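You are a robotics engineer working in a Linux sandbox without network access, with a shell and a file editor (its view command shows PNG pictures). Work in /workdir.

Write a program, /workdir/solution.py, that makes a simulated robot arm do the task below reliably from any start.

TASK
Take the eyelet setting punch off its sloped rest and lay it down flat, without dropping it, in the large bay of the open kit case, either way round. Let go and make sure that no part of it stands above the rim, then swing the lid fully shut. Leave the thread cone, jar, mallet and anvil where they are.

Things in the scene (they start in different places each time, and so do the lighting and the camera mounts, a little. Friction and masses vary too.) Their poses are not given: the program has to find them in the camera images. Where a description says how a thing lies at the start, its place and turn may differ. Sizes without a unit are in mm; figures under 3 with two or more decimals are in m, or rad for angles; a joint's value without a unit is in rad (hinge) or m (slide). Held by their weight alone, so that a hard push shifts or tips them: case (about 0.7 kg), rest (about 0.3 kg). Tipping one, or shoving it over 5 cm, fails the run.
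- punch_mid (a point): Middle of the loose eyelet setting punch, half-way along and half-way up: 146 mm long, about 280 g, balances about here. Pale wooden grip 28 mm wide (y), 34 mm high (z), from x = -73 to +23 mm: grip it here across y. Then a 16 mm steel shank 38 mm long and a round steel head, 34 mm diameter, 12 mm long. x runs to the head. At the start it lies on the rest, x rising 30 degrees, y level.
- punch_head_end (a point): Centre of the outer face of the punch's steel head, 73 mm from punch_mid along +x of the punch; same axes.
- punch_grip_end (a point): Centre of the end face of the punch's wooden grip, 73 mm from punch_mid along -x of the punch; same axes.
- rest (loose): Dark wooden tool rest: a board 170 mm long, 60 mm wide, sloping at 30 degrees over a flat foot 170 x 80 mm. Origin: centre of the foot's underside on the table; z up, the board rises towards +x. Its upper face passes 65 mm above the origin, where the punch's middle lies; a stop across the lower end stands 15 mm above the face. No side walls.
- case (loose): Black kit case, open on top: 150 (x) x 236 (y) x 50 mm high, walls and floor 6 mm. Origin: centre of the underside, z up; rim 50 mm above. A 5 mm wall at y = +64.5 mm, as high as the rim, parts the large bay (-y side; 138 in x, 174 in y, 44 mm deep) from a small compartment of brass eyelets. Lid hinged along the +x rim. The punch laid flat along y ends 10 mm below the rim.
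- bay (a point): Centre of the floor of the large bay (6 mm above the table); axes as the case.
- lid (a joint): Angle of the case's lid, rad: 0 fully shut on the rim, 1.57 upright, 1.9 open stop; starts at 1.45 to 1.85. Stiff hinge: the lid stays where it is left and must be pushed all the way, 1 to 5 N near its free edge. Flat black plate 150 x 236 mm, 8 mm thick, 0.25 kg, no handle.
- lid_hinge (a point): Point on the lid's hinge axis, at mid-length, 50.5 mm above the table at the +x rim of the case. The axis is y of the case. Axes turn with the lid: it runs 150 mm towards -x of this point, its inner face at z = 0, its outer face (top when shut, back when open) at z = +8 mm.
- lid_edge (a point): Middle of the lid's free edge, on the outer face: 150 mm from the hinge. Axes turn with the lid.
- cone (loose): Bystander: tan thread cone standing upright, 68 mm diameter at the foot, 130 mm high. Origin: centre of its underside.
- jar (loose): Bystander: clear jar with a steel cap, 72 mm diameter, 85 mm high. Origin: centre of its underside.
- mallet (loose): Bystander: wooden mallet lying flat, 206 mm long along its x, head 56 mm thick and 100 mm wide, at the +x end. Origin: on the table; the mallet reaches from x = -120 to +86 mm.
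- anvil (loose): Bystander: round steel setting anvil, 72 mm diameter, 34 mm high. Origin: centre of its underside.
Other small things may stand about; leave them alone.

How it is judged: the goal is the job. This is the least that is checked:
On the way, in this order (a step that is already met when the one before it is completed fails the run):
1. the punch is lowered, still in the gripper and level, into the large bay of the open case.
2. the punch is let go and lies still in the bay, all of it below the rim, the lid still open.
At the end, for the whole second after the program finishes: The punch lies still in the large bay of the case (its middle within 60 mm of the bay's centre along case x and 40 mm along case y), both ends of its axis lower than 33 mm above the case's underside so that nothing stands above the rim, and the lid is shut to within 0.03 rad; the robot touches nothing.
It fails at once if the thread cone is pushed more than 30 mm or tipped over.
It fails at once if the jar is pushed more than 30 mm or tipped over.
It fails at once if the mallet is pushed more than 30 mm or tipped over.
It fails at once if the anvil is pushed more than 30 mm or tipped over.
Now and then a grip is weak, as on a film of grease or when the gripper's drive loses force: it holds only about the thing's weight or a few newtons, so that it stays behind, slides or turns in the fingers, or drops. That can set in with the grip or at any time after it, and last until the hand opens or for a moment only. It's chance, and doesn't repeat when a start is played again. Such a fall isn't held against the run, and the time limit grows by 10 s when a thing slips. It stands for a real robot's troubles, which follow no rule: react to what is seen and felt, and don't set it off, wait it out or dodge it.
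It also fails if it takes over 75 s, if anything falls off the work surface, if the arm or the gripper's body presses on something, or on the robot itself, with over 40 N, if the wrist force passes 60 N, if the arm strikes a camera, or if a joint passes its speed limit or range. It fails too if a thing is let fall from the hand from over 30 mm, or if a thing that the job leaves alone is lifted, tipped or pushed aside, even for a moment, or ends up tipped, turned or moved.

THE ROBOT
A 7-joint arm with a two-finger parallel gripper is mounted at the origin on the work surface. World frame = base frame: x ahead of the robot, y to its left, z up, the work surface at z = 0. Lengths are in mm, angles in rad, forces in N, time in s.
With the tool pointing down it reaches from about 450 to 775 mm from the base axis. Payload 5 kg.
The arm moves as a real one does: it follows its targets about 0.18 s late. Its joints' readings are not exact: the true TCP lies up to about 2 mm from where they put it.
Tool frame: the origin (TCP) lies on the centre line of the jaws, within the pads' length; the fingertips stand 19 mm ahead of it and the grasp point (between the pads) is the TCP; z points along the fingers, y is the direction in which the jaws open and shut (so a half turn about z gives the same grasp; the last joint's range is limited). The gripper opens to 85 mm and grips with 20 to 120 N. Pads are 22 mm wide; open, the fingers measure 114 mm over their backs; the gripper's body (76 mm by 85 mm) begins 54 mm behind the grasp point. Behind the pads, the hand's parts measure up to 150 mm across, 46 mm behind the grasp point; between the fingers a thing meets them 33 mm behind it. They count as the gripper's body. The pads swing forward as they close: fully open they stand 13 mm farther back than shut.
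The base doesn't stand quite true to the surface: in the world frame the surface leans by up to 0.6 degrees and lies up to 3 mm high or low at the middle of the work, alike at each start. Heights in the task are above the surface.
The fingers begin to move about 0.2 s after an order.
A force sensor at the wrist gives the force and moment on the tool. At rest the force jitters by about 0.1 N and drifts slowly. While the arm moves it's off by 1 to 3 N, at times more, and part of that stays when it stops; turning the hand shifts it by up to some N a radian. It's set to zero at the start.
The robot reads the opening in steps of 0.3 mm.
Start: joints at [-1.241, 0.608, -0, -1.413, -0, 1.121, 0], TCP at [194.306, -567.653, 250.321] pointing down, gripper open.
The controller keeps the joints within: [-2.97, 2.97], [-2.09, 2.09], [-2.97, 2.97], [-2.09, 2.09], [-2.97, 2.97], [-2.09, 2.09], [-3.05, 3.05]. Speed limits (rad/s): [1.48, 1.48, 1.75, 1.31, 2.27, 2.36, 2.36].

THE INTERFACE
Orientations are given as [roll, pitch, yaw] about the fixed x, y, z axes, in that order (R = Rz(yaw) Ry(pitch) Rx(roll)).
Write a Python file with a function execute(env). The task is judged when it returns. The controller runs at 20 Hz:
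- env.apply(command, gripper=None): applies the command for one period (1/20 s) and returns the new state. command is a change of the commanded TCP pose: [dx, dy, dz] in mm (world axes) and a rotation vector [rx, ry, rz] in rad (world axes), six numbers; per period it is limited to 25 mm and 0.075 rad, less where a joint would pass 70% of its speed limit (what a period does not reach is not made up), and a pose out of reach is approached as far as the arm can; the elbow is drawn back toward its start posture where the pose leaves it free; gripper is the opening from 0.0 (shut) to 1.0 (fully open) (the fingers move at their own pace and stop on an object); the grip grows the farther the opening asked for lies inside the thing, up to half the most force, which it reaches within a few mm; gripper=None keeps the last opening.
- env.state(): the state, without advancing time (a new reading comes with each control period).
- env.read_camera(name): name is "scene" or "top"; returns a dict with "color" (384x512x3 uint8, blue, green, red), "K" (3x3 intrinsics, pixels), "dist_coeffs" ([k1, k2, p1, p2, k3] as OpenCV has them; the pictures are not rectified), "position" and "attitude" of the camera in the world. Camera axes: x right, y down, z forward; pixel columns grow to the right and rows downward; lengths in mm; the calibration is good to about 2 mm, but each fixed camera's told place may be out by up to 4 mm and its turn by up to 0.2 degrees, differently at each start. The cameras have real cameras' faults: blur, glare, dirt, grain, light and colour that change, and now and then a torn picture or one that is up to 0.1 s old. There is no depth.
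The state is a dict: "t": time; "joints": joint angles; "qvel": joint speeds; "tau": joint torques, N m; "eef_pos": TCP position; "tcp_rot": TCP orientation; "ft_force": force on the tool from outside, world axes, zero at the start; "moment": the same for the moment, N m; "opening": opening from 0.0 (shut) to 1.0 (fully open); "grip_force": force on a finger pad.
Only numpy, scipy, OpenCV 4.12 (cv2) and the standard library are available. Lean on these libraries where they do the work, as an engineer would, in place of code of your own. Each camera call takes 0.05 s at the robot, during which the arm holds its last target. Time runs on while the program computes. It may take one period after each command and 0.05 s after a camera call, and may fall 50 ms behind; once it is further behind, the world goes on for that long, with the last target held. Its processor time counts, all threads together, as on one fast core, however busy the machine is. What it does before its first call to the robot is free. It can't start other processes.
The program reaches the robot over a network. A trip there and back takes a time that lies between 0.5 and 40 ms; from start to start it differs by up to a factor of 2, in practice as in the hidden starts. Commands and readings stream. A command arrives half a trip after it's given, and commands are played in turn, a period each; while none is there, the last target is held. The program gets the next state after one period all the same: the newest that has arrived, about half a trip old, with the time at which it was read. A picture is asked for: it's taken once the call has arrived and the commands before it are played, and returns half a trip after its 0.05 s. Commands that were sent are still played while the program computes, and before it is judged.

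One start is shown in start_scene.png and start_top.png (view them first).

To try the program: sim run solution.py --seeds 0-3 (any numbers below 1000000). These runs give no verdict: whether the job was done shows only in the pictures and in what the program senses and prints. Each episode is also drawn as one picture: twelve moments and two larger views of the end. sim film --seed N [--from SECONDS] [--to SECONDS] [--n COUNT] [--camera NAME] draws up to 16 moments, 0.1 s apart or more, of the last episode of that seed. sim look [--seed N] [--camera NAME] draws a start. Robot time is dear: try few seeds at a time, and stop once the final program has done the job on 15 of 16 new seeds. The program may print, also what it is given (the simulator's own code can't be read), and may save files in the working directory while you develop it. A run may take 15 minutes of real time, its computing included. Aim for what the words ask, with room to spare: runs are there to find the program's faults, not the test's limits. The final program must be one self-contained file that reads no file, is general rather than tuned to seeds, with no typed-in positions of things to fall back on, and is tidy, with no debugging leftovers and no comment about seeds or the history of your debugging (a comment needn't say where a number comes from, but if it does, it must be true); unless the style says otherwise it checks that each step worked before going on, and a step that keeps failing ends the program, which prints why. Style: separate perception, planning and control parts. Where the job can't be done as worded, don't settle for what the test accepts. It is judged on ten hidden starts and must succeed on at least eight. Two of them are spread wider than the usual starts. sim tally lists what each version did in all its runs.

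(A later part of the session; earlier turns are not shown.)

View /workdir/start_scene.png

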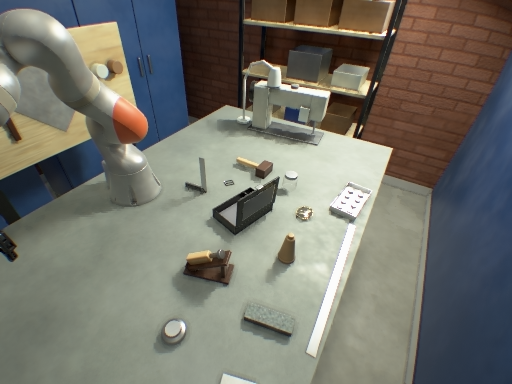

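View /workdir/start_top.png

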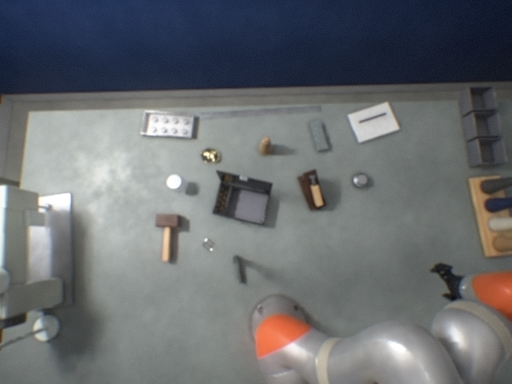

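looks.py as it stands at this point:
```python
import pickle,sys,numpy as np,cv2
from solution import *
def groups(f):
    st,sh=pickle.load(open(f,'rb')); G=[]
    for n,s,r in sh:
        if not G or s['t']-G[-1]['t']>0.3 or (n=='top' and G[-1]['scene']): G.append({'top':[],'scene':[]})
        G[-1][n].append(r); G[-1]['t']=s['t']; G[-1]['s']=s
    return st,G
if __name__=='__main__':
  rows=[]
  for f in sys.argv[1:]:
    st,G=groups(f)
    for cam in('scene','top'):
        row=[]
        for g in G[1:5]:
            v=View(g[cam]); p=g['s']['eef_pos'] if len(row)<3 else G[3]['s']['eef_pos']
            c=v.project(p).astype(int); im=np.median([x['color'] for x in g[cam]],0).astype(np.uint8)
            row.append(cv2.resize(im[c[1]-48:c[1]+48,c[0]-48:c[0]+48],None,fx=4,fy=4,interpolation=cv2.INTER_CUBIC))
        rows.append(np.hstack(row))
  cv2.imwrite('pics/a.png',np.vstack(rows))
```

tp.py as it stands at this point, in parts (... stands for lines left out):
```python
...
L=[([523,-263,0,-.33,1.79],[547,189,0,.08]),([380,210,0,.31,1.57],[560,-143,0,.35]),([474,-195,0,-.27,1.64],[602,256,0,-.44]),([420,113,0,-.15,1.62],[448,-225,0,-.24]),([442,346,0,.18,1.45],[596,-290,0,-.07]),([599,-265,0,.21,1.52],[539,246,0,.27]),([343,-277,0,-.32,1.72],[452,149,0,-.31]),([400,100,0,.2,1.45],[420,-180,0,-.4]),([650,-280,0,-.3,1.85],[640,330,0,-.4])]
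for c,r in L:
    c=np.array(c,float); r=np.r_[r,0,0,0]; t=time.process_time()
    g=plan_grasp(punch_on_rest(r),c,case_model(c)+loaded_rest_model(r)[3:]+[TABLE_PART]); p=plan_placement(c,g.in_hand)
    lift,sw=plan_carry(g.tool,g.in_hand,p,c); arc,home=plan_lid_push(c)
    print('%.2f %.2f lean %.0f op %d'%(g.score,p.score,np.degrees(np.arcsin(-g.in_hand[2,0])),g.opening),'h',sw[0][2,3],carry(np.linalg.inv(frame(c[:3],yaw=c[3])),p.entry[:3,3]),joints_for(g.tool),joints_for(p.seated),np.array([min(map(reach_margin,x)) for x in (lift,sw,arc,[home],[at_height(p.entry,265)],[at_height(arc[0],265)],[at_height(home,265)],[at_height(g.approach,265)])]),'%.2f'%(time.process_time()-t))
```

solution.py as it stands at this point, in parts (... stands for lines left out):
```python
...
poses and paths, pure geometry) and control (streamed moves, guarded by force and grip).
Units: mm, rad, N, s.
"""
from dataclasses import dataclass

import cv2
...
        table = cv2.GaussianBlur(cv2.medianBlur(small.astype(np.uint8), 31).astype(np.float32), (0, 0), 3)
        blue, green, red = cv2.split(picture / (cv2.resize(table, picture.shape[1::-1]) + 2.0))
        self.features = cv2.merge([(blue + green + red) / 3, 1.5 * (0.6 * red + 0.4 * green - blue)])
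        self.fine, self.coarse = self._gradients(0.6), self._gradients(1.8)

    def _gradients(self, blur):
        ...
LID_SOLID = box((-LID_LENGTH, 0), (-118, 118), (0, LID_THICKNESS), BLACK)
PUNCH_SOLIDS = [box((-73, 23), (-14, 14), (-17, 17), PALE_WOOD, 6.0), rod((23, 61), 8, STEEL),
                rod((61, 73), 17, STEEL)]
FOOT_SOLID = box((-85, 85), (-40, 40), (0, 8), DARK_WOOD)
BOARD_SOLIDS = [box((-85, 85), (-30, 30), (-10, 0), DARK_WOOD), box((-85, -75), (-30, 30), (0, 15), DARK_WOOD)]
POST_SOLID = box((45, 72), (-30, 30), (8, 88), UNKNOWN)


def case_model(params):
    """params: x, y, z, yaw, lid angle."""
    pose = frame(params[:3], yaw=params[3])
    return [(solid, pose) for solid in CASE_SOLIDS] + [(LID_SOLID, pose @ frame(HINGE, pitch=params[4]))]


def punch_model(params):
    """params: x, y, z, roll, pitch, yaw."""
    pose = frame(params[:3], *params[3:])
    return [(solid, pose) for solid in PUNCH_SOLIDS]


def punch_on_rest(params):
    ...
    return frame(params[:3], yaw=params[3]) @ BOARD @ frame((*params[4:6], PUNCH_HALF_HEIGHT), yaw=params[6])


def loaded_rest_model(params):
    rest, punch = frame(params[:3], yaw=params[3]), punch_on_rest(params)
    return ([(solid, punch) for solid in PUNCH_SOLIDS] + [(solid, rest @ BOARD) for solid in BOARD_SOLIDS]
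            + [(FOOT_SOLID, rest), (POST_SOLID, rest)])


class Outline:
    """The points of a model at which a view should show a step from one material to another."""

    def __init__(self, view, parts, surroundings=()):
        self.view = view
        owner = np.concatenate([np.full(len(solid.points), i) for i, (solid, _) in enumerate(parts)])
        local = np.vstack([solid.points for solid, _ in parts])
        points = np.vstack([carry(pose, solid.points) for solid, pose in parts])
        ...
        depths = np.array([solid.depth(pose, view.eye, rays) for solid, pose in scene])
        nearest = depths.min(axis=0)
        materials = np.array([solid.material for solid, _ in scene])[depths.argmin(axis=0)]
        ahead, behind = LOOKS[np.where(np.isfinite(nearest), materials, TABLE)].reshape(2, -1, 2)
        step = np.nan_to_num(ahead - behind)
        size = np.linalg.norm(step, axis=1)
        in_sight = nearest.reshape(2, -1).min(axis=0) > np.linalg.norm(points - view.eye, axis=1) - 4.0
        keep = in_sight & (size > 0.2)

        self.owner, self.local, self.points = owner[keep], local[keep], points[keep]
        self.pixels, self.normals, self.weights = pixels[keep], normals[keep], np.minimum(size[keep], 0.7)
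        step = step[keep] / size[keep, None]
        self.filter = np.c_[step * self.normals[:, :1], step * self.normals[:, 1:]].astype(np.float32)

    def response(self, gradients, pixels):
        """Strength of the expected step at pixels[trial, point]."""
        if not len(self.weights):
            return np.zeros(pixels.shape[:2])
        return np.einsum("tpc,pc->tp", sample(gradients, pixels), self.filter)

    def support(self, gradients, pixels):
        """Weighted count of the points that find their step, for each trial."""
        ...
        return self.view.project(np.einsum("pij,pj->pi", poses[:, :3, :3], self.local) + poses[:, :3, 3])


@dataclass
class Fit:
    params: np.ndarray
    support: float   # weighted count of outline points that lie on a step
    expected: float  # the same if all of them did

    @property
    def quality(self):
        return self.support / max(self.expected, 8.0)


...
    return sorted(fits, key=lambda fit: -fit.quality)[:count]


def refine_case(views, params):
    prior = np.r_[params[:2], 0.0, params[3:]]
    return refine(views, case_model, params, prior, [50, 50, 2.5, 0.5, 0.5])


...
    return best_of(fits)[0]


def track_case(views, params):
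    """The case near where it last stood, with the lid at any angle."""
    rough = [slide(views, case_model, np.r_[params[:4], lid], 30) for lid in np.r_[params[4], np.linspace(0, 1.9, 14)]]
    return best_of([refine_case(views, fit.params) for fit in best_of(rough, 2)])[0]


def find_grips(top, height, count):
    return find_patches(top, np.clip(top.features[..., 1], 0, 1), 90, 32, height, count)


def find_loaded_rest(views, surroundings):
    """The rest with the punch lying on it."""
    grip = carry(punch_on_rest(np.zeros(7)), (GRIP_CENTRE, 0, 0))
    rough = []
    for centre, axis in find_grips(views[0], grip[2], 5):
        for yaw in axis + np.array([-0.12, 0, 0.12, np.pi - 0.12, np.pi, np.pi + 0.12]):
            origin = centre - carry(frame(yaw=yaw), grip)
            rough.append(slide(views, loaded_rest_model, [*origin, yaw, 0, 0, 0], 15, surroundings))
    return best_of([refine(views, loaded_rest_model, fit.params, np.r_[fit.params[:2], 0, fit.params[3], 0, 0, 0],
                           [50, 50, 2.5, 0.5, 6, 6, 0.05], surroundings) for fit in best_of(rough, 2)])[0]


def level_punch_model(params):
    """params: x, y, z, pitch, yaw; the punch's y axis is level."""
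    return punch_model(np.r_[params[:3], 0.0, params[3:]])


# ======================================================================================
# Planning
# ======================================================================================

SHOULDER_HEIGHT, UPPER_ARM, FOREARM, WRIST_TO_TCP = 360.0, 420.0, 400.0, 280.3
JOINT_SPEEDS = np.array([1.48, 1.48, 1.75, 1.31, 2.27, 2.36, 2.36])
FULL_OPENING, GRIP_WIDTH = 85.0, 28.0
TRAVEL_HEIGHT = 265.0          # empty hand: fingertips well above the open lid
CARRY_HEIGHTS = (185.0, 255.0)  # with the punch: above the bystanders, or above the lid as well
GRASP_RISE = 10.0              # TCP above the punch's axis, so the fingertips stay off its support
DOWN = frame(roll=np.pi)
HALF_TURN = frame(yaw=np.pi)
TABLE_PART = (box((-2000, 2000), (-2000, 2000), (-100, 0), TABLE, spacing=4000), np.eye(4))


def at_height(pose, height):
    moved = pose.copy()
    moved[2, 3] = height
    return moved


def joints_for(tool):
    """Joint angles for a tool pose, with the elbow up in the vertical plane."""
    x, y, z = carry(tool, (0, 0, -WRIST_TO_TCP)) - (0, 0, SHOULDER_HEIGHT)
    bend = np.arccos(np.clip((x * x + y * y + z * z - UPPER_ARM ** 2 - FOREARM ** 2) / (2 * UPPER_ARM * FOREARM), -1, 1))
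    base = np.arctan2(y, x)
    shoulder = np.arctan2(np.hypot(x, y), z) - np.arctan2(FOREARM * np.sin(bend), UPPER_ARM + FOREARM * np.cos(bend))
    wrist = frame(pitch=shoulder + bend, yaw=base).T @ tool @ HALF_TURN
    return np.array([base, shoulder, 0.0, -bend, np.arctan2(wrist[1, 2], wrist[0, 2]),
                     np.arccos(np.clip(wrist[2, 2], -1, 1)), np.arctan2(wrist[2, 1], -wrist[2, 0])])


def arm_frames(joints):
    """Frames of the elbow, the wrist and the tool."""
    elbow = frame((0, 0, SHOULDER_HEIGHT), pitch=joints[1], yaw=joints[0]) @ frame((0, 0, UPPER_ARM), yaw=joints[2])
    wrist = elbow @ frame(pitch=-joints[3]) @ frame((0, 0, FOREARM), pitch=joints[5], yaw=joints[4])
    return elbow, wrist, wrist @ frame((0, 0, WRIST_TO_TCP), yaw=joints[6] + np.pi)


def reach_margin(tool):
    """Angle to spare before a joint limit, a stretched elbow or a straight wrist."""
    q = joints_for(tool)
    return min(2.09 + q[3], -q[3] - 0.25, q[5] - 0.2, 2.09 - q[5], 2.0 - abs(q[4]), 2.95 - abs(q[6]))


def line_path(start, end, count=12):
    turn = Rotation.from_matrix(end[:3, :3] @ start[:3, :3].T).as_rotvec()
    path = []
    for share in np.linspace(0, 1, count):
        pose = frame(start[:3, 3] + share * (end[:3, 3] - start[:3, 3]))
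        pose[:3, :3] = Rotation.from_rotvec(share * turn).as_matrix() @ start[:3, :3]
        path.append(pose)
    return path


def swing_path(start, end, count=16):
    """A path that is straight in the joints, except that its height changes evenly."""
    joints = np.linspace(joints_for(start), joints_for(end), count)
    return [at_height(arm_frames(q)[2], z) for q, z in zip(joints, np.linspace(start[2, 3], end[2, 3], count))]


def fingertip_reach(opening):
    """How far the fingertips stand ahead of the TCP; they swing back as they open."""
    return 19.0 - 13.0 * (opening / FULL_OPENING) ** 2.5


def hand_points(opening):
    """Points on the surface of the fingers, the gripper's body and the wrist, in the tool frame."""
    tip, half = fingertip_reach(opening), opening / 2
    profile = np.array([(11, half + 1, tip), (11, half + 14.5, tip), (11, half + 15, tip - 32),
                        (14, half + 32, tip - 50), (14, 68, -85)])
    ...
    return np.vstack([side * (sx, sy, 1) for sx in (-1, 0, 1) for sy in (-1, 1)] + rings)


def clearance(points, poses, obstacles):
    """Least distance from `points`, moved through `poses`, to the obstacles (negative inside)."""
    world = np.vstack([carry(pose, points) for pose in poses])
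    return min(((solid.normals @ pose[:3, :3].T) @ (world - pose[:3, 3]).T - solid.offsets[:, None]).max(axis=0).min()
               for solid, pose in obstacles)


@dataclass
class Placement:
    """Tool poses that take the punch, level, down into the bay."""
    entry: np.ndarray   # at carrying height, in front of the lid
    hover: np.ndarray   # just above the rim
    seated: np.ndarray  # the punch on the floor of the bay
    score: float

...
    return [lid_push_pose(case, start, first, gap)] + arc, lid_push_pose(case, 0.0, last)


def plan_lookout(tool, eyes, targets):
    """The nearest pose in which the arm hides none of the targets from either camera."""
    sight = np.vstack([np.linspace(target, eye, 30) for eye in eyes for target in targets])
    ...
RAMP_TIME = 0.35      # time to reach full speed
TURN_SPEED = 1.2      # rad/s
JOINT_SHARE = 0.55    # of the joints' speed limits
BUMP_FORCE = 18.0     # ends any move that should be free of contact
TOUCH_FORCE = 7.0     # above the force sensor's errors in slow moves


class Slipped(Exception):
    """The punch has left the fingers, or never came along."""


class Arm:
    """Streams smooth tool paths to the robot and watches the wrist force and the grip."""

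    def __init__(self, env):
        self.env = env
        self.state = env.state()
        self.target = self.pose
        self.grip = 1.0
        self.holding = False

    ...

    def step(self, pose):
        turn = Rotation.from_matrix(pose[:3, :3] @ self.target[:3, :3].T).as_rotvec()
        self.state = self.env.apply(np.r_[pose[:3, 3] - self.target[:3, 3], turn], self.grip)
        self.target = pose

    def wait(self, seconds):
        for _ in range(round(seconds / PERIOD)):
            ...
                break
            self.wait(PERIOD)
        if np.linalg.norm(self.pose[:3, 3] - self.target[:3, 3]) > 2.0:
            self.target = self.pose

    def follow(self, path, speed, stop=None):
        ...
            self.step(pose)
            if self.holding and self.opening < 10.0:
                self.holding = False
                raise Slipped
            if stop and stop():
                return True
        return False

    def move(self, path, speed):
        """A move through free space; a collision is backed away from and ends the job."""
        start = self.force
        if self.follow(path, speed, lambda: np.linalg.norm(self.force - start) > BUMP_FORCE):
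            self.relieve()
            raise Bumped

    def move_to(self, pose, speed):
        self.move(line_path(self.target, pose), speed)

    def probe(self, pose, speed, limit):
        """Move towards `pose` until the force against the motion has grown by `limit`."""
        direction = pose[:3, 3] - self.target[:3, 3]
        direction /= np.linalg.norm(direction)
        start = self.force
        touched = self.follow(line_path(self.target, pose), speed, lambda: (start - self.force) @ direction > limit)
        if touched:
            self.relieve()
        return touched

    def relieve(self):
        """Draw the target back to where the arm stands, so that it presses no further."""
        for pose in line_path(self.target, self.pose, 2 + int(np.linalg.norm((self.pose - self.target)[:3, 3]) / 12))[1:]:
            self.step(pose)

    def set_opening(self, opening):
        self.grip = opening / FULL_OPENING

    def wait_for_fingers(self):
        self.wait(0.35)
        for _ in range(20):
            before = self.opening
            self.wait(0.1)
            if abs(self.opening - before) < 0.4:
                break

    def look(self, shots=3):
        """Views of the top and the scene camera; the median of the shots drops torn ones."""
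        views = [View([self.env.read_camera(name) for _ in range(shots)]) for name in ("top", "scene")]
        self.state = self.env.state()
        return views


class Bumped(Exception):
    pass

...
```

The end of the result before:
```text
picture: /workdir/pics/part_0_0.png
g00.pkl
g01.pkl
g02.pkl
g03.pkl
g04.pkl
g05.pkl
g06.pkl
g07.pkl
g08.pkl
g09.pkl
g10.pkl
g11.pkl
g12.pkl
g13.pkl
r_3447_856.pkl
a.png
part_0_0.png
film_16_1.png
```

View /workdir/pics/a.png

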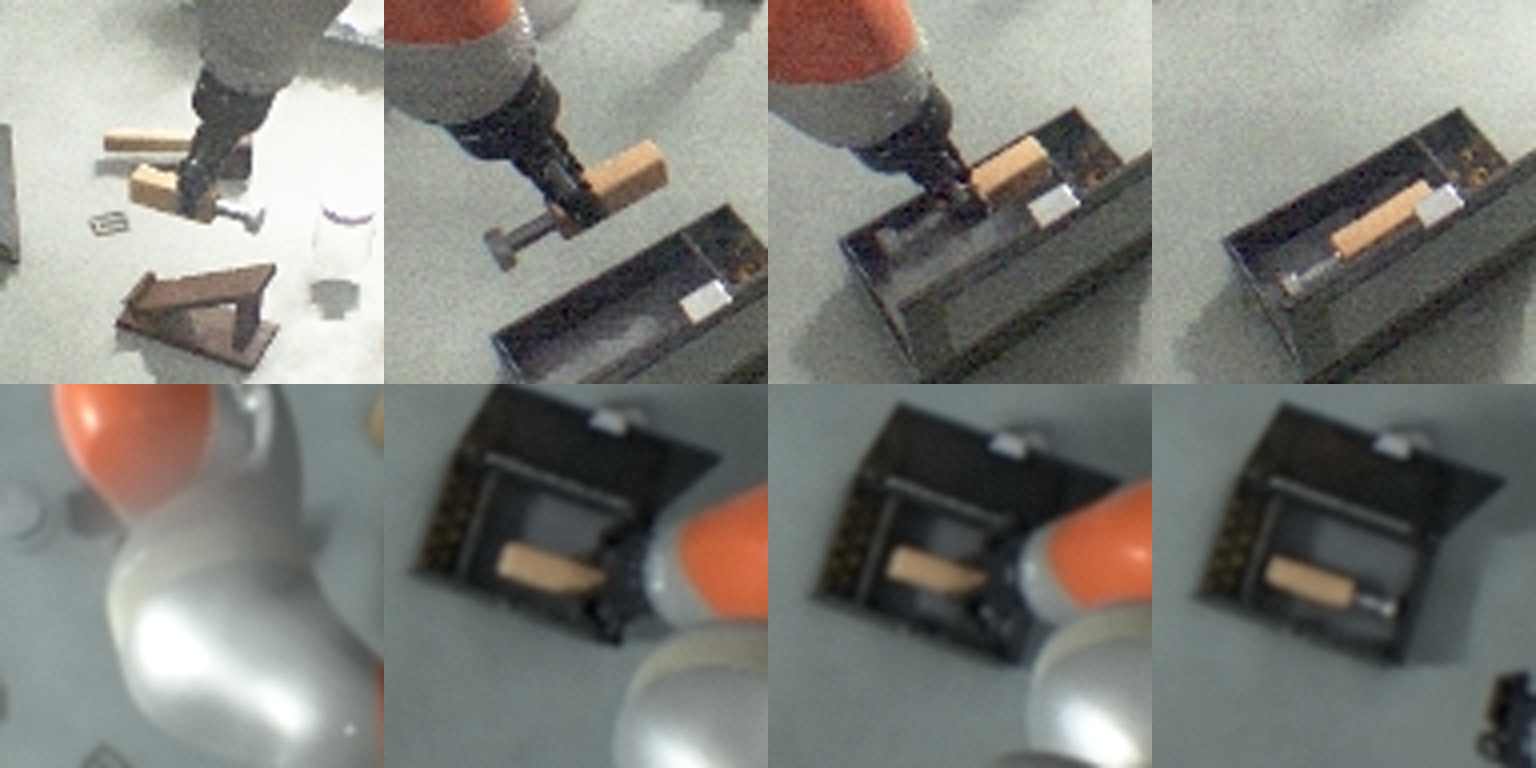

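View /workdir/pics/part_0_0.png

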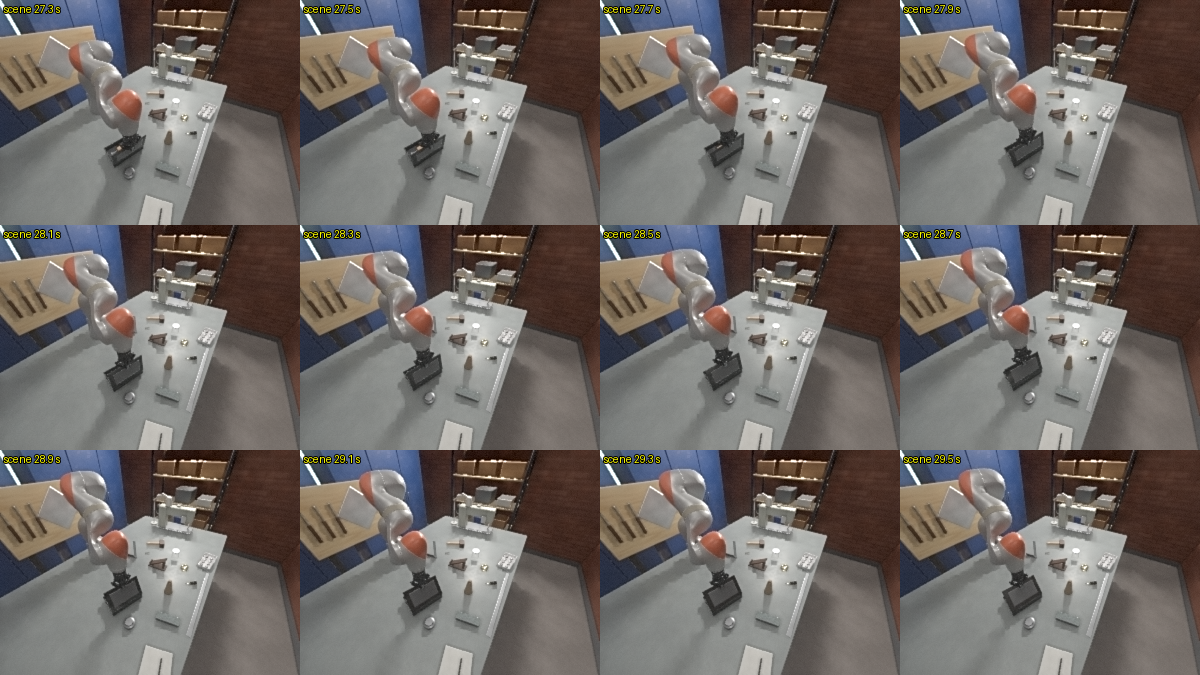

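```bash
cd /workdir; python3 - <<'E'
s=open('percep.py').read()
s=s[:s.index('def find_grips')]
s=s.replace('''def punch_model(params):
    """params: x, y, z, roll, pitch, yaw."""
    pose = frame(params[:3], *params[3:])
    return [(solid, pose) for solid in PUNCH_SOLIDS]
''','''def punch_parts(pose):
    return [(solid, pose) for solid in PUNCH_SOLIDS]


def loose_punch(params):
    """params: x, y, z, pitch, yaw. The grip is nearly square, so its roll is taken as zero."""
    return frame(params[:3], 0.0, *params[3:])


def loose_punch_model(params):
    return punch_parts(loose_punch(params))


def rest_model(params):
    """params: x, y, z, yaw."""
    pose = frame(params[:3], yaw=params[3])
    return [(solid, pose @ BOARD) for solid in BOARD_SOLIDS] + [(FOOT_SOLID, pose), (POST_SOLID, pose)]
''')
a=s.index('def loaded_rest_model'); b=s.index('class Outline')
s=s[:a]+'''def loaded_rest_model(params):
    return punch_parts(punch_on_rest(params)) + rest_model(params)


def robot_parts(elbow, wrist, tool):
    """The arm and the hand, as things that hide what is behind them."""
    along_z = frame(pitch=-np.pi / 2)
    return ([(solid, tool @ along_z) for solid in HAND_SOLIDS]
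            + [(UPPER_ARM_SOLID, elbow @ along_z), (FOREARM_SOLID, wrist @ along_z)])


'''+s[b:]
s=s.replace('''UNKNOWN)


def case_model''','''UNKNOWN)
HAND_SOLIDS = [box((-34, 19), (14, 32), (-12, 12), UNKNOWN), box((-34, 19), (-32, -14), (-12, 12), UNKNOWN),
               box((-55, -30), (-47, 47), (-18, 18), UNKNOWN), box((-100, -55), (-64, 64), (-20, 20), UNKNOWN),
               rod((-150, -58), 43, UNKNOWN), rod((-230, -150), 60, UNKNOWN), rod((-360, -230), 82, UNKNOWN)]
UPPER_ARM_SOLID, FOREARM_SOLID = rod((-420, 70), 90, UNKNOWN), rod((-470, 0), 85, UNKNOWN)


def case_model''')
s=s.replace('''        ahead, behind = LOOKS[np.where(np.isfinite(nearest), materials, TABLE)].reshape(2, -1, 2)
        step = np.nan_to_num(ahead - behind)
''','''        sides = np.where(np.isfinite(nearest), materials, TABLE).reshape(2, -1)
        step = np.nan_to_num(LOOKS[sides[0]] - LOOKS[sides[1]])
        either_way = (sides == STEEL).any(axis=0) & np.isin(sides, (TABLE, LINING)).any(axis=0)
        step[either_way] = (0.45, 0.0)  # steel may mirror something brighter or darker than the table
''')
s=s.replace("        step = step[keep] / size[keep, None]\n","        self.either_way = either_way[keep]\n        step = step[keep] / size[keep, None]\n")
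s=s.replace('''        return np.einsum("tpc,pc->tp", sample(gradients, pixels), self.filter)
''','''        response = np.einsum("tpc,pc->tp", sample(gradients, pixels), self.filter)
        return np.where(self.either_way, np.abs(response), response)
''')
s=s.replace("max(self.expected, 8.0)","max(self.expected, 20.0)")
s=s.replace('''@dataclass
class Fit:''','''def clearance(points, poses, obstacles):
    """Least distance from `points`, moved through `poses`, to the obstacles (negative inside)."""
    world = np.vstack([carry(pose, points) for pose in poses])
    return min(((solid.normals @ pose[:3, :3].T) @ (world - pose[:3, 3]).T - solid.offsets[:, None]).max(axis=0).min()
               for solid, pose in obstacles)


@dataclass
class Fit:''')
s=s.replace('''FOOT_SOLID = ''','''PUNCH_POINTS = np.vstack([solid.points for solid in PUNCH_SOLIDS])
TABLE_PART = (box((-2000, 2000), (-2000, 2000), (-100, 0), TABLE, 4000.0), np.eye(4))
FOOT_SOLID = ''',1)
s=s.replace('''def refine_case(views, params):
    prior = np.r_[params[:2], 0.0, params[3:]]
    return refine(views, case_model, params, prior, [50, 50, 2.5, 0.5, 0.5])''','''def refine_case(views, params, surroundings=()):
    prior = np.r_[params[:2], 0.0, params[3:]]
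    return refine(views, case_model, params, prior, [50, 50, 2.5, 0.5, 0.5], surroundings)''').replace(", params, surroundings=()):\n    prior = np.r_[params[:2], 0.0, params[3:]]\n    return refine(views, case_model, params, prior, [50, 50, 2.5, 0.5, 0.5], surroundings)",", params):\n    prior = np.r_[params[:2], 0.0, params[3:]]\n    return refine(views, case_model, params, prior, [50, 50, 2.5, 0.5, 0.5])")
s=s.replace('''np.r_[params[:4], lid], 30) for lid in np.r_[params[4], np.linspace(0, 1.9, 14)]]''','''np.r_[params[:4], lid], 45)
             for lid in np.r_[params[4], np.linspace(0, 1.9, 14)]]''')
s+='''def find_loaded_rest(views, surroundings):
    """The rest with the punch lying on it."""
    grip = carry(punch_on_rest(np.zeros(7)), (GRIP_CENTRE, 0, 0))
    rough = []
    for centre, axis in find_patches(views[0], views[0].yellowness, 90, 32, grip[2], 6):
        for yaw in axis + np.array([-0.12, 0, 0.12, np.pi - 0.12, np.pi, np.pi + 0.12]):
            origin = centre - carry(frame(yaw=yaw), grip)
            rough.append(slide(views, loaded_rest_model, [*origin, yaw, 0, 0, 0], 15, surroundings))
    return best_of([refine_loaded_rest(views, fit.params, surroundings) for fit in best_of(rough, 2)])[0]


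def refine_loaded_rest(views, params, surroundings):
    prior = np.r_[params[:2], 0.0, params[3], 0, 0, 0]
    return refine(views, loaded_rest_model, params, prior, [50, 50, 2.5, 0.5, 6, 6, 0.05], surroundings)


def track_rest(views, params, surroundings):
    """The rest near where it last stood."""
    rough = best_of([slide(views, rest_model, params[:4] + [0, 0, 0, turn], 30, surroundings)
                     for turn in np.arange(-3, 4) * 0.1])[0].params
    return refine(views, rest_model, rough, rough * [1, 1, 0, 1], [50, 50, 2.5, 0.5], surroundings)


def other_yellow_things(top, punch):
    """The yellowness of the top picture without the punch, so that look-alikes can be ignored."""
    others = top.yellowness.copy()
    cv2.fillConvexPoly(others, cv2.convexHull(top.project(carry(punch, PUNCH_POINTS * (1.2, 2, 2))).astype(np.int32)), 0)
    return cv2.dilate(others, np.ones((3, 3)))


def find_loose_punch(views, look_alikes, obstacles):
    """The punch wherever it has come to lie: flat, or propped on the case or the rest."""
    top = views[0]
    evidence = np.maximum(top.yellowness - look_alikes, 0)

    def guess(centre, height, pitch, yaw):
        grip = top.slide_to_height(centre, height)
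        params = [*carry(frame(grip, pitch=pitch, yaw=yaw), (-GRIP_CENTRE, 0, 0)), pitch, yaw]
        return slide(views, loose_punch_model, params, 10, obstacles)

    def merit(fit):
        gap = clearance(PUNCH_POINTS, [loose_punch(fit.params)], list(obstacles) + [TABLE_PART])
        return fit.quality - 0.02 * max(abs(gap) - 4, 0)  # it neither floats nor sinks into things

    flat, propped = [], []
    for centre, axis in find_patches(top, evidence, 90, 32, 40.0, 2):
        for yaw in (axis, axis + np.pi):
            flat.append(guess(centre, 20.0, 0.0, yaw))
            propped += [guess(centre, height, pitch, yaw)
                        for height in (30.0, 50.0, 70.0, 90.0) for pitch in (-0.6, -0.3, 0.0, 0.3, 0.6)]
    if not flat:
        return Fit(np.zeros(5), 0.0, 0.0)
    flat = [refine(views, loose_punch_model, fit.params, fit.params, [30, 30, 3.5, 0.02, 0.5], obstacles)
            for fit in best_of(flat, 2)]
    propped = [refine(views, loose_punch_model, fit.params, fit.params, [30, 30, 15, 0.25, 0.5], obstacles)
               for fit in best_of(propped, 5)]
    flat, propped = max(flat, key=merit), max(propped, key=merit)
    return flat if merit(flat) > merit(propped) - 0.05 else propped


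def find_held_punch(views, expected, surroundings):
    """The punch between the fingers. params: its shift (x, y, z) and its pitch from `expected`."""
    def model(params):
        return punch_parts(expected @ frame(params[:3], pitch=params[3]))

    def rough(params):
        outlines = [Outline(view, model(params), surroundings) for view in views]
        return Fit(np.array(params), sum(o.support(o.view.coarse, o.pixels[None])[0] for o in outlines),
                   sum(o.weights.sum() for o in outlines))

    unmoved = refine(views, model, np.zeros(4), np.zeros(4), [5, 2, 4, 0.04], surroundings)
    if unmoved.quality > GOOD_FIT + 0.1:
        return unmoved
    guesses = [rough([x, 0, z, pitch]) for x in (-30, -15, 0, 15, 30) for z in (0, -13)
               for pitch in np.arange(-6, 7) * 0.22]
    moved = best_of([refine(views, model, fit.params, fit.params, [15, 2, 8, 0.25], surroundings)
                     for fit in best_of(guesses, 4)])[0]
    return moved if moved.quality > max(unmoved.quality + 0.1, FAIR_FIT) else unmoved


def lies_in_bay(punch, case):
    """Whether both ends of the punch are down inside the large bay."""
    ends = carry(np.linalg.inv(frame(case[:3], yaw=case[3])) @ punch,
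                 [(-PUNCH_HALF_LENGTH, 0, 0), (PUNCH_HALF_LENGTH, 0, 0)])
    return bool(np.all(ends > (BAY_X[0] - 6, BAY_Y[0] - 6, 0)) and np.all(ends < (BAY_X[1] + 6, BAY_Y[1] + 6, 36)))
'''
s=s.replace("        self.fine, self.coarse =","        self.yellowness = np.clip(self.features[..., 1], 0, 1)\n        self.fine, self.coarse =")
open('percep.py','w').write(s)

s=open('plan.py').read()
a=s.index('def clearance'); b=s.index('def plan_lookout')
s=s[:a]+'''def overhead(tool, case, height):
    """The tool pose at `height`; over the case it is also drawn away from the open lid."""
    pose = frame(case[:3], yaw=case[3])
    x, y, _ = carry(np.linalg.inv(pose), tool[:3, 3])
    over_case = x < HINGE[0] and abs(y) < 190
    return at_height(frame(-pose[:3, 0] * over_case * np.clip(x + 40, 0, 80)) @ tool, height)


@dataclass
class Placement:
    """Tool poses that take the punch, level, down into the bay."""
    entry: np.ndarray   # at carrying height, in front of the lid
    check: np.ndarray   # where the cameras look at the punch in the hand
    seated: np.ndarray  # the punch on the floor of the bay
    way: float          # the punch's yaw in the case
    score: float

    def above_seat(self, gap):
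        return frame((0, 0, gap)) @ self.seated


@dataclass
class Grasp:
    tool: np.ndarray
    in_hand: np.ndarray  # the punch in the tool frame
    opening: float
    tight: bool          # the fingers pass close to something on the way in
    score: float = 0.0

    @property
    def approach(self):
        return self.tool @ frame((0, 0, -45))


def limit_lean(in_hand):
    """The nearest hold for which a level punch keeps the hand within MAX_LEAN of upright."""
    lean = np.arctan2(-in_hand[2, 0], -in_hand[2, 2])
    return in_hand @ frame(pitch=lean - np.clip(lean, -MAX_LEAN, MAX_LEAN))


def level_pose(tool, in_hand, case):
    """The tool pose that holds the punch level at carrying height, above where it is now."""
    punch = tool @ in_hand
    return overhead(frame(punch[:3, 3], yaw=heading(punch)) @ np.linalg.inv(in_hand), case, CARRY_HEIGHT)


def plan_placement(case, in_hand, ways=(np.pi / 2, -np.pi / 2)):
    """The way round and the spot across the bay that leave the arm and the hand most room."""
    parts, case_pose = case_model(case), frame(case[:3], yaw=case[3])
    hand, options = hand_points(GRIP_WIDTH + RELEASE_GAP), []
    for way in ways:
        for across, front in ((-12, 30), (-19, 25), (-12, 12), (-3, 10), (7, 5)):
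            punch = frame((across, np.mean(BAY_Y), FLOOR_HEIGHT + PUNCH_HALF_HEIGHT), yaw=way)
            seated = case_pose @ punch @ np.linalg.inv(in_hand)
            drawn = frame(-front * case_pose[:3, 0]) @ seated
            option = Placement(at_height(drawn, CARRY_HEIGHT), frame((0, 0, 95)) @ drawn, seated, way, 0.0)
            route = [option.entry, option.check, option.above_seat(ABOVE_RIM), seated]
            reach = min(map(reach_margin, route))
            room = clearance(hand, route + line_path(option.entry, option.check, 5)[1:-1], parts[-1:])
            walls = clearance(hand, [seated], parts[:5])
            option.score = (min(reach / 0.1, room / 10, walls / 6, 1.0) + 0.002 * min(room, 25)
                            - 0.01 * abs(joints_for(seated)[6]))
            options.append(option)
    return max(options, key=lambda option: option.score)


def plan_grasp(punch, case, obstacles):
    """Grip across the wood near the balance point, leaning the hand as the arm's reach requires."""
    options = []
    for along, opening in ((-3, 70), (-3, 48), (-22, 60), (-22, 44), (-45, 48)):
        for lean in np.radians([-30, -20, -10, 0, 5, 10, 15, 20, 25, 30]):
            tip_depth = fingertip_reach(GRIP_WIDTH) * np.cos(lean) + PAD_HALF_WIDTH * abs(np.sin(lean))
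            hold = frame((along, 0, tip_depth - PUNCH_HALF_HEIGHT + TIP_CLEARANCE), pitch=lean) @ DOWN
            tool = punch @ hold
            approach = Grasp(tool, hold, opening, False).approach
            way_in = line_path(overhead(approach, case, TRAVEL_HEIGHT), approach, 6) + line_path(approach, tool, 4)
            room = clearance(hand_points(opening), way_in, obstacles)
            shut_room = clearance(hand_points(GRIP_WIDTH), [tool], obstacles)
            for way in (hold, hold @ HALF_TURN):
                grasp = Grasp(punch @ way, np.linalg.inv(way), opening, room < 11 or opening < 60)
                reach = min(map(reach_margin, (grasp.tool, grasp.approach, level_pose(grasp.tool, grasp.in_hand, case))))
                grasp.score = (min(reach / 0.1, room / 7, shut_room / 4, 1.0) - 0.2 * abs(lean - 0.25)
                               - 0.004 * abs(along) + 0.004 * (opening - 70) - 0.01 * abs(joints_for(grasp.tool)[6]))
                if reach > -0.03 and min(room, shut_room) > -1:
                    options.append(grasp)
        if any(option.score > 0.85 for option in options):
            break
    best, best_score = None, -np.inf
    for grasp in sorted(options, key=lambda option: -option.score)[:16]:
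        if grasp.score > best_score:
            score = grasp.score + 0.7 * min(plan_placement(case, grasp.in_hand).score - 1.0, 0.0)
            if score > best_score:
                best, best_score = grasp, score
    return best


def plan_carry(tool, in_hand, placement, case):
    """Paths that lift the punch clear and level it, then swing it over to the bay."""
    lifted = frame((0, 0, 60)) @ tool
    level = level_pose(tool, in_hand, case)
    return (line_path(tool, lifted, 6) + line_path(lifted, level, 10)[1:],
            swing_path(level, placement.entry) + line_path(placement.entry, placement.check)[1:])


def plan_withdrawal(tool, case):
    """Straight up until the fingers are above the rim, then up to travelling height."""
    clear = at_height(tool, max(tool[2, 3], 85.0))
    return line_path(tool, clear, 4) + line_path(clear, overhead(tool, case, TRAVEL_HEIGHT))[1:]


def lid_push_pose(case, angle, lean, depth, gap=0.0):
    """Shut fingers against the lid's outer side, their tips `depth` past its free edge."""
    edge = carry(frame(HINGE, pitch=angle), (-LID_LENGTH, 0, LID_THICKNESS))
    slope = min(angle, np.pi / 2 + lean)  # a lid that leans back meets the fingers' side
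    corner = carry(frame(edge, pitch=slope), (depth, 0, gap + 2 * PAD_HALF_WIDTH * max(np.sin(lean - angle), 0)))
    hand = frame(corner, pitch=lean) @ frame((PAD_HALF_WIDTH, 0, fingertip_reach(0))) @ DOWN
    return frame(case[:3], yaw=case[3]) @ hand


def plan_lid_push(case):
    """The arc that swings the lid nearly shut, and the pose in which it should be home.

    The fingertips slide towards the hinge all the way, so that their friction presses the
    case onto the table and does not lift it.
    """
    def comfortable_lean(angle, depth, gap):
        return max(np.radians(np.arange(-25, 31, 2.5)), key=lambda lean: min(
            reach_margin(lid_push_pose(case, angle, lean, depth, gap)), 0.15) - 0.1 * abs(lean))

    start, end, gap = max(case[4], 0.08), 0.08, 20.0
    shares = np.linspace(0, 1, 24)
    depths = np.interp(shares, [0, 0.35, 1], [14, 26, 32])
    leans = np.linspace(comfortable_lean(start, depths[0], gap), comfortable_lean(0.0, depths[-1], 0.0), len(shares))
    arc = [lid_push_pose(case, start + share * (end - start), lean, depth)
           for share, lean, depth in zip(shares, leans, depths)]
    return [lid_push_pose(case, start, leans[0], depths[0], gap)] + arc, lid_push_pose(case, 0.0, leans[-1], depths[-1])


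'''+s[b:]
a=s.index('FULL_OPENING, GRIP_WIDTH'); b=s.index('DOWN = ')
s=s[:a]+'''FULL_OPENING, GRIP_WIDTH, PAD_HALF_WIDTH = 85.0, 28.0, 11.0
RELEASE_GAP = 12.0     # the fingers open this much to let go inside the bay
TRAVEL_HEIGHT = 265.0  # empty hand: fingertips well above the open lid
CARRY_HEIGHT = 250.0   # the level punch passes above the open lid
ABOVE_RIM = 53.0       # height above its seat at which the punch is still just clear of the rim
TIP_CLEARANCE = 8.0    # between the shut fingertips and what the punch lies on
MAX_LEAN = np.radians(34)
'''+s[b:]
s=s.replace("TABLE_PART = (box((-2000, 2000), (-2000, 2000), (-100, 0), TABLE, spacing=4000), np.eye(4))\n","")
s=s.replace('''    wrist = elbow @ frame(pitch=-joints[3]) @ frame((0, 0, FOREARM), pitch=joints[5], yaw=joints[4])
    return elbow, wrist, wrist @ frame((0, 0, WRIST_TO_TCP), yaw=joints[6] + np.pi)''','''    wrist = elbow @ frame(pitch=-joints[3]) @ frame((0, 0, FOREARM), yaw=joints[4])
    return elbow, wrist, wrist @ frame(pitch=joints[5]) @ frame((0, 0, WRIST_TO_TCP), yaw=joints[6] + np.pi)''')
open('plan.py','w').write(s)

s=open('ctrl.py').read()
s=s[:s.index('class Bumped')]
s=s.replace('''BUMP_FORCE = 18.0     # ends any move that should be free of contact
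TOUCH_FORCE = 7.0     # above the force sensor's errors in slow moves


class Slipped(Exception):
    """The punch has left the fingers, or never came along."""
''','''BUMP_FORCE = 18.0     # ends any move that should be free of contact
TOUCH_FORCE = 4.0     # above the force sensor's errors in slow moves
TOUCH_SPEED = 4.0     # the arm is stiff and late: faster than this, a touch becomes a hard push
CREEP_SPEED = 8.0     # where a touch is possible but not expected
SENSOR_OFFSET = 200.0  # the wrist sensor's moments refer to a point this far behind the TCP


class Setback(Exception):
    """A step went wrong in a way that another attempt may put right."""
''')
s=s.replace("raise Slipped",'raise Setback("the punch slipped out of the fingers")')
a=s.index('    def move(self, path'); b=s.index('    def set_opening')
s=s[:a]+'''    def move(self, path, speed):
        """A move that should meet no more than light resistance."""
        start = self.force
        if self.follow(path, speed, lambda: np.linalg.norm(self.force - start) > BUMP_FORCE):
            self.recoil(self.force - start)
            raise Setback("the hand ran into something")

    def move_to(self, pose, speed):
        self.move(line_path(self.target, pose), speed)

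    def probe(self, pose, speed, limit=TOUCH_FORCE):
        """Move towards `pose` until the force against the motion has grown by `limit`.

        Returns the Touch, or None if there was none.
        """
        direction = pose[:3, 3] - self.pose[:3, 3]
        direction /= np.linalg.norm(direction)
        force, moment = np.median([np.r_[s["ft_force"], s["moment"]] for s in self.recent], axis=0).reshape(2, 3)
        if not self.follow(line_path(self.target, pose), speed, lambda: (force - self.force) @ direction > limit):
            return None
        lever = carry(self.pose, (0, 0, -SENSOR_OFFSET)) - self.pose[:3, 3]
        push = self.force - force
        touch = Touch(self.pose, 1000 * (self.state["moment"] - moment) + np.cross(lever, push))
        self.recoil(-direction)
        return touch

    def recoil(self, direction):
        """Draw the target back to just short of where the arm stands, so that it presses no further."""
        back = frame(0.6 * direction / np.linalg.norm(direction)) @ self.pose
        for pose in line_path(self.target, back, 2 + int(np.linalg.norm((back - self.target)[:3, 3]) / 12))[1:]:
            self.step(pose)
        self.wait(0.25)

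'''+s[b:]
a=s.index('    def wait_for_fingers'); b=s.index('    def look(')
s=s[:a]+'''    def wait_for_fingers(self):
        """Wait until the fingers stand still; the hand gives way to what they press against."""
        start, openings = self.force, []
        while len(openings) < 8 or (abs(openings[-1] - openings[-4]) > 0.4 and len(openings) < 50):
            push = self.force - start
            excess = max(np.linalg.norm(push) - 10.0, 0.0)
            self.step(frame(push / (np.linalg.norm(push) + 1e-9) * min(0.01 * excess, 0.6)) @ self.target)
            openings.append(self.opening)

'''+s[b:]
s=s.replace("        self.target = self.pose\n        self.grip","        self.recent = deque([self.state], maxlen=5)\n        self.target = self.pose\n        self.grip")
s=s.replace("self.grip)\n        self.target = pose","self.grip)\n        self.recent.append(self.state)\n        self.target = pose")
s=s.replace('''class Arm:''','''@dataclass
class Touch:
    tool: np.ndarray    # the tool pose when it was felt
    moment: np.ndarray  # of the contact force about the TCP, N mm


class Arm:''')
s+='''class Job:
    """The steps of the task, each checked before the next begins."""

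    def __init__(self, env):
        self.arm = Arm(env)
        self.case = self.rest = self.punch = None
        self.eyes = self.look_alikes = None

    def report(self, message):
        print(f"{self.arm.state['t']:5.1f} s  {message}")

    def run(self):
        self.survey()
        self.stow_punch()
        self.shut_lid()

    # ---- looking ----

    def survey(self):
        for _ in range(3):
            views = self.arm.look()
            case = find_case(views)
            rest = find_loaded_rest(views, case_model(case.params))
            DBG('survey', case.params, case.quality, rest.params, rest.quality)
            if min(case.quality, rest.quality) > FAIR_FIT:
                self.case, self.rest, self.punch = case.params, rest.params[:4], punch_on_rest(rest.params)
                self.eyes = [view.eye for view in views]
                self.look_alikes = other_yellow_things(views[0], self.punch)
                return
        raise StepFailed("the case and the punch on its rest cannot be made out in the pictures")

    def stand_back(self, targets=()):
        """Take the hand up and out of the cameras' way, then update the case's pose."""
        arm = self.arm
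        case_corners = [(x, y, z) for x, z in ((-75, 0), (75, 200)) for y in (-118, 118)]
        targets = [*carry(frame(self.case[:3], yaw=self.case[3]), case_corners), *targets]
        arm.follow(plan_withdrawal(arm.target, self.case), 250)
        arm.move(swing_path(arm.target, plan_lookout(arm.target, self.eyes, targets)), 450)
        arm.settle()
        for _ in range(3):
            views = arm.look()
            case = track_case(views, self.case)
            DBG('case', case.params, case.quality)
            if case.quality > FAIR_FIT:
                self.case = case.params
                return views
        raise StepFailed("the case can no longer be made out in the pictures")

    def locate_punch(self, views):
        """Find the punch after it was let go or lost."""
        for _ in range(3):
            rest = track_rest(views, self.rest, case_model(self.case))
            if rest.quality > FAIR_FIT:
                self.rest = rest.params
            fit = find_loose_punch(views, self.look_alikes, case_model(self.case) + rest_model(self.rest))
            DBG('rest', rest.params, rest.quality, 'punch', fit.params, fit.quality, carry(np.linalg.inv(frame(self.case[:3], yaw=self.case[3])), fit.params[:3]))
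            if fit.quality > FAIR_FIT:
                self.punch = loose_punch(fit.params)
                offset = np.linalg.inv(punch_on_rest(np.r_[self.rest, 0, 0, 0])) @ self.punch
                if np.linalg.norm(offset[:3, 3]) < 20 and offset[0, 0] > 0.97:
                    params = np.r_[self.rest, offset[:2, 3], heading(offset)]
                    self.punch = punch_on_rest(refine_loaded_rest(views, params, case_model(self.case)).params)
                return
            views = self.arm.look()
        raise StepFailed("the punch cannot be found in the pictures")

    # ---- the punch ----

    def stow_punch(self):
        for _ in range(4):
            if self.case[4] < 1.3:
                raise StepFailed("the lid does not stand open far enough to reach into the bay")
            obstacles = case_model(self.case) + rest_model(self.rest) + [TABLE_PART]
            grasp = plan_grasp(self.punch, self.case, obstacles)
            if grasp is None and lies_in_bay(self.punch, self.case):
                self.report("the punch fell flat into the bay where it cannot be gripped; leaving it there")
                return
            if grasp is None:
                raise StepFailed("the punch lies where the hand cannot grip it")
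            DBG('grasp', grasp.score, grasp.tight, grasp.opening, np.degrees(np.arcsin(-grasp.in_hand[2, 0])))
            try:
                self.pick(grasp)
                self.lay_down(grasp.in_hand)
            except Setback as setback:
                self.report(f"{setback}; looking for the punch")
                if self.arm.holding:
                    self.set_down()
                lost_at = self.arm.pose[:3, 3] * (1, 1, 0)
                self.locate_punch(self.stand_back([lost_at, self.rest[:3]]))
                continue
            self.locate_punch(self.stand_back())
            if lies_in_bay(self.punch, self.case):
                self.report("the punch lies in the bay, below the rim")
                return
            self.report("the punch does not lie flat in the bay; taking it up again")
        raise StepFailed("the punch could not be laid in the bay")

    def pick(self, grasp):
        arm = self.arm
        arm.set_opening(grasp.opening)
        arm.move(swing_path(arm.target, overhead(grasp.approach, self.case, TRAVEL_HEIGHT)), 450)
        arm.move_to(grasp.approach, 250)
        arm.settle()
        touch = arm.probe(grasp.tool, CREEP_SPEED * 1.25 if grasp.tight else 50, 6.0)
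        if touch and np.linalg.norm((touch.tool - grasp.tool)[:3, 3]) > 8:
            arm.follow(line_path(arm.target, grasp.approach), 80)
            raise Setback("the fingers met something on the way to the punch")
        arm.wait(0.1)
        for _ in range(3):
            arm.set_opening(0)
            arm.wait_for_fingers()
            DBG('grip', arm.opening, arm.state['grip_force'], arm.force)
            on_wood = GRIP_WIDTH - 5 < arm.opening < 2 * PUNCH_HALF_HEIGHT + 4
            if on_wood and arm.state["grip_force"] > 25:
                arm.holding = True
                return
            arm.set_opening(grasp.opening)
            arm.wait_for_fingers()
            if not on_wood:
                break
        arm.follow(line_path(arm.target, grasp.approach), 80)
        raise Setback("the fingers got no firm hold of the wooden grip")

    def lay_down(self, in_hand):
        arm = self.arm
        placement = plan_placement(self.case, in_hand)
        DBG('place', placement.score, placement.way)
        lift, swing = plan_carry(arm.target, in_hand, placement, self.case)
        arm.move(lift, 150)
        arm.move(swing, 350)
        in_hand, placement, trusted = self.check_hold(in_hand, placement)
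        for _ in range(4):
            arm.move_to(placement.above_seat(ABOVE_RIM), 90 if trusted else 25)
            arm.wait(0.2)
            touch = (arm.probe(placement.above_seat(38), CREEP_SPEED)
                     or arm.probe(placement.above_seat(9), 22 if trusted else CREEP_SPEED)
                     or arm.probe(placement.above_seat(-12), TOUCH_SPEED))
            if touch is None:
                raise Setback("the floor of the bay was not felt")
            gap = touch.tool[2, 3] - placement.seated[2, 3]
            DBG('touch', gap, touch.moment @ (placement.seated @ in_hand)[:3, 1])
            if gap < 34:
                if gap > 8:  # one end is down first: pressing on turns the punch level in the fingers
                    arm.probe(placement.above_seat(-5), TOUCH_SPEED, 20.0)
                self.release()
                return
            head_touched = touch.moment @ (placement.seated @ in_hand)[:3, 1] < 0
            self.report(f"the punch's {'head' if head_touched else 'grip'} met the rim; shifting it")
            arm.follow(line_path(arm.target, placement.above_seat(ABOVE_RIM + 5)), 60)
            in_hand = in_hand @ frame((9.0 if head_touched else -9.0, 0, 0))
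            placement = plan_placement(self.case, in_hand, [placement.way])
        raise Setback("the punch keeps meeting the rim")

    def check_hold(self, in_hand, placement):
        """See whether the punch has slid or turned in the fingers, and aim anew if so.

        Returns the hold, the placement, and whether the punch was clearly seen not to have moved.
        """
        arm = self.arm
        for attempt in range(3):
            arm.settle()
            views = arm.look(2)
            surroundings = case_model(self.case) + robot_parts(*arm_frames(arm.state["joints"]))
            fit = find_held_punch(views, arm.pose @ in_hand, surroundings)
            DBG('held', fit.params, fit.quality, fit.expected, arm.opening, arm.state['grip_force'])
            along, _, rise, pitch = fit.params
            if fit.quality < FAIR_FIT:
                break
            if abs(along) < 5 and abs(rise) < 6 and abs(pitch) < 0.08:
                return in_hand, placement, attempt == 0
            self.report("the punch is not where expected in the fingers; aiming anew")
            in_hand = limit_lean(in_hand @ frame((along, 0, rise), pitch=pitch))
            placement = plan_placement(self.case, in_hand, [placement.way])
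            arm.move_to(placement.check, 80)
        return in_hand, placement, False

    def set_down(self):
        """Lower the punch onto whatever is below it and let go."""
        self.arm.probe(at_height(self.arm.target, PUNCH_HALF_HEIGHT), CREEP_SPEED * 1.25)
        self.release()

    def release(self):
        arm = self.arm
        arm.holding = False
        held = arm.opening
        arm.set_opening(max(held, GRIP_WIDTH) + RELEASE_GAP)
        arm.wait_for_fingers()
        if arm.opening < held + RELEASE_GAP / 2:
            raise StepFailed("the fingers do not open")

    # ---- the lid ----

    def shut_lid(self):
        arm = self.arm
        arm.set_opening(0)
        for _ in range(3):
            arc, home = plan_lid_push(self.case)
            touch = None
            try:
                arm.move(swing_path(arm.target, at_height(arc[0], TRAVEL_HEIGHT)), 450)
                arm.move_to(arc[0], 150)
                arm.move(arc, 55)
                arm.wait(0.15)
                touch = arm.probe(frame((0, 0, -9)) @ home, TOUCH_SPEED, 8.0)
            except Setback as setback:
                self.report(str(setback))
            DBG('home', touch and (touch.tool - home)[:3, 3])
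            self.stand_back()
            if touch and touch.tool[2, 3] < home[2, 3] + 7 and self.case[4] < 0.07:
                self.report("the lid is shut")
                return
            self.report("the lid is not shut yet")
        raise StepFailed("the lid does not shut")


def execute(env):
    job = Job(env)
    try:
        job.run()
    except (StepFailed, Setback) as failure:
        job.report(f"giving up: {failure}")
'''
open('ctrl.py','w').write(s)
E
sed -i 's/^from dataclasses/from collections import deque\nfrom dataclasses/' head.py
cat >> rec.py <<'E'
def DBG(*a):
    np.set_printoptions(precision=2,suppress=True,linewidth=200)
    print('   ',*[('%.2f'%x if isinstance(x,float) else x) for x in a])
E
cat > build.sh <<'E'
cat head.py percep.py plan.py ctrl.py | grep -v '^ *DBG(' > solution.py; cat head.py percep.py plan.py ctrl.py rec.py > dev.py
E
sh build.sh
sed -i 's/case_model(c)+loaded_rest_model(r)\[3:\]/case_model(c)+rest_model(r)/; s/g.opening),/g.opening),g.tight,/' tp.py; OMP_NUM_THREADS=1 python3 tp.py
cat > t2.py <<'E'
from looks import *
import time
np.set_printoptions(precision=2,suppress=True,linewidth=200)
st,G=groups('data/r_3447_856.pkl'); V=lambda g:[View(g['top']),View(g['scene'])]
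v=V(G[0]); c=find_case(v).params; r=find_loaded_rest(v,case_model(c)).params; P=punch_on_rest(r); la=other_yellow_things(v[0],P)
ih=np.linalg.inv(frame((-3,0,10),pitch=np.radians(15))@DOWN)
for g in G[1:4]:
    s=g['s']; T=frame(s['eef_pos'],*s['tcp_rot']); sur=case_model(c)+robot_parts(*arm_frames(s['joints'])); v=V(g)
    for off in ([0,0,0,0],[15,0,8,0],[0,0,8,.3],[-10,0,0,-.5]):
        t=time.process_time(); E=T@ih@np.linalg.inv(frame(off[:3],pitch=off[3])); f=find_held_punch(v,E,sur); print(off,f.params,'%.2f %.0f'%(f.quality,f.expected),'%.2f'%(time.process_time()-t))
for g in (G[0],G[4]):
    t=time.process_time(); f=find_loose_punch(V(g),la,case_model(c)+rest_model(r)); print(f.params,f.quality,lies_in_bay(loose_punch(f.params),c),carry(np.linalg.inv(frame(c[:3],yaw=c[3])),f.params[:3]),P[:3,3],time.process_time()-t)
print(np.arctan2(-ih[2,0],-ih[2,2]), [np.degrees(np.arctan2(-h[2,0],-h[2,2])) for h in (limit_lean(ih@frame(pitch=p)) for p in (-1,-.2,.2,1))])
E
OMP_NUM_THREADS=1 python3 t2.py
```

```text
[ 194.29 -567.61  250.37] [ 3.14  0.   -1.24] [-1.24  0.61  0.   -1.41 -0.    1.12 -0.  ]
[ 0.3   0.61  0.   -1.41  0.5   1.12 -2.  ]
0.98 1.04 lean 15 op 70 False h 250.0 [-44. -22. 250.] [ 0.38  0.68  0.   -1.85 -0.21  0.37  0.49] [-0.63  0.92  0.   -1.54  0.35  0.8   1.01] [0.17 0.47 0.43 0.43 0.55 0.56 0.53 0.3 ] 0.22
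0.94 1.00 lean 25 op 70 False h 250.0 [-13. -28. 250.] [-0.29  0.74  0.   -1.69  0.09  0.64 -0.71] [ 0.7   0.79  0.   -1.94 -0.65  0.7  -0.61] [0.4  0.11 0.15 0.16 0.19 0.51 0.26 0.49] 0.40
0.97 1.04 lean 15 op 70 False h 250.0 [-44. -22. 250.] [ 0.51  0.84  0.   -1.51 -0.35  0.67  1.21] [-0.58  0.82  0.   -1.78  0.41  0.67  0.92] [0.47 0.23 0.2  0.2  0.32 0.83 0.31 0.65] 0.22
0.95 1.04 lean 25 op 70 False h 250.0 [-24. -28. 250.] [-0.49  0.62  0.   -1.95  0.04  0.49 -0.28] [ 0.45  0.8   0.   -1.91 -0.53  0.76 -0.52] [0.14 0.14 0.15 0.15 0.21 0.51 0.25 0.24] 0.22
0.98 1.01 lean 15 op 70 False h 250.0 [-44. -28. 250.] [-0.51  0.81  0.   -1.57  0.22  0.53 -0.62] [ 0.75  0.89  0.   -1.61 -0.3   0.81 -0.77] [0.33 0.41 0.37 0.36 0.5  0.86 0.47 0.58] 0.22
0.98 1.03 lean 15 op 70 False h 250.0 [-44. -22. 250.] [ 0.46  0.7   0.   -1.82 -0.13  0.37  0.3 ] [-0.54  1.12  0.   -1.08  0.21  1.13  0.71] [0.17 0.65 0.55 0.65 0.63 0.47 0.8  0.33] 0.22
0.93 1.05 lean 30 op 70 False h 250.0 [-42. -22. 250.] [ 0.34  0.61  0.   -1.94 -0.    0.58  0.65] [-0.99  0.87  0.   -1.78  0.52  0.91  0.49] [0.15 0.22 0.17 0.17 0.29 0.59 0.27 0.25] 0.22
0.73 0.06 lean 30 op 70 False h 250.0 [-24. -22. 250.] [-0.41  0.58  0.   -2.01 -0.    0.55 -0.01] [-0.14  0.79  0.   -2.03  0.82  0.7   0.49] [0.08 0.01 0.14 0.17 0.08 0.39 0.26 0.19] 0.68
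0.97 1.04 lean 15 op 70 False h 250.0 [-44. -22. 250.] [ 0.58  0.97  0.   -1.24 -0.3   0.8   1.18] [-0.54  1.13  0.   -1.06  0.3   1.03  1.16] [0.4  0.4  0.24 0.75 0.75 0.11 0.81 0.9 ] 0.22
[0, 0, 0, 0] [-1.77 -0.02  0.59 -0.  ] 0.49 32 0.72
[15, 0, 8, 0] [4.13 0.68 2.12 0.02] 0.44 32 0.74
[0, 0, 8, 0.3] [-1.51 -0.03  0.53 -0.  ] 0.12 37 1.00
[-10, 0, 0, -0.5] [-13.58  -0.04  -0.29  -0.51] 0.49 32 0.91
[0, 0, 0, 0] [-2.49 -0.49 -0.56  0.01] 0.71 49 0.05
[15, 0, 8, 0] [ 9.49 -1.04  3.31  0.01] 0.72 52 0.06
[0, 0, 8, 0.3] [-7.41 -0.47  0.6   0.49] 0.67 54 1.06
[-10, 0, 0, -0.5] [-11.62  -0.81  -4.44  -0.48] 0.72 51 1.21
[0, 0, 0, 0] [-2.43 -0.12 -0.73  0.  ] 0.70 49 0.04
[15, 0, 8, 0] [ 9.35 -0.59  2.04  0.01] 0.73 49 0.04
[0, 0, 8, 0.3] [-21.36  -0.57 -14.95   1.  ] 0.66 58 0.78
[-10, 0, 0, -0.5] [-15.96  -1.8    1.23  -0.23] 0.71 49 0.97
[538.91 192.32  83.15  -0.52   0.06] 0.5463842663393482 False [-134.87  435.66   83.48] [538.78 193.42  80.38] 0.8902722350000012
[ 502.51 -279.55   21.49   -0.      4.42] 0.9153946225199836 True [-14.02 -21.92  21.83] [538.78 193.42  80.38] 0.9034431030000007
0.2617993877991494 [np.float64(34.00000000000001), np.float64(26.459155902616466), np.float64(3.5408440973835367), np.float64(-34.0)]
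```

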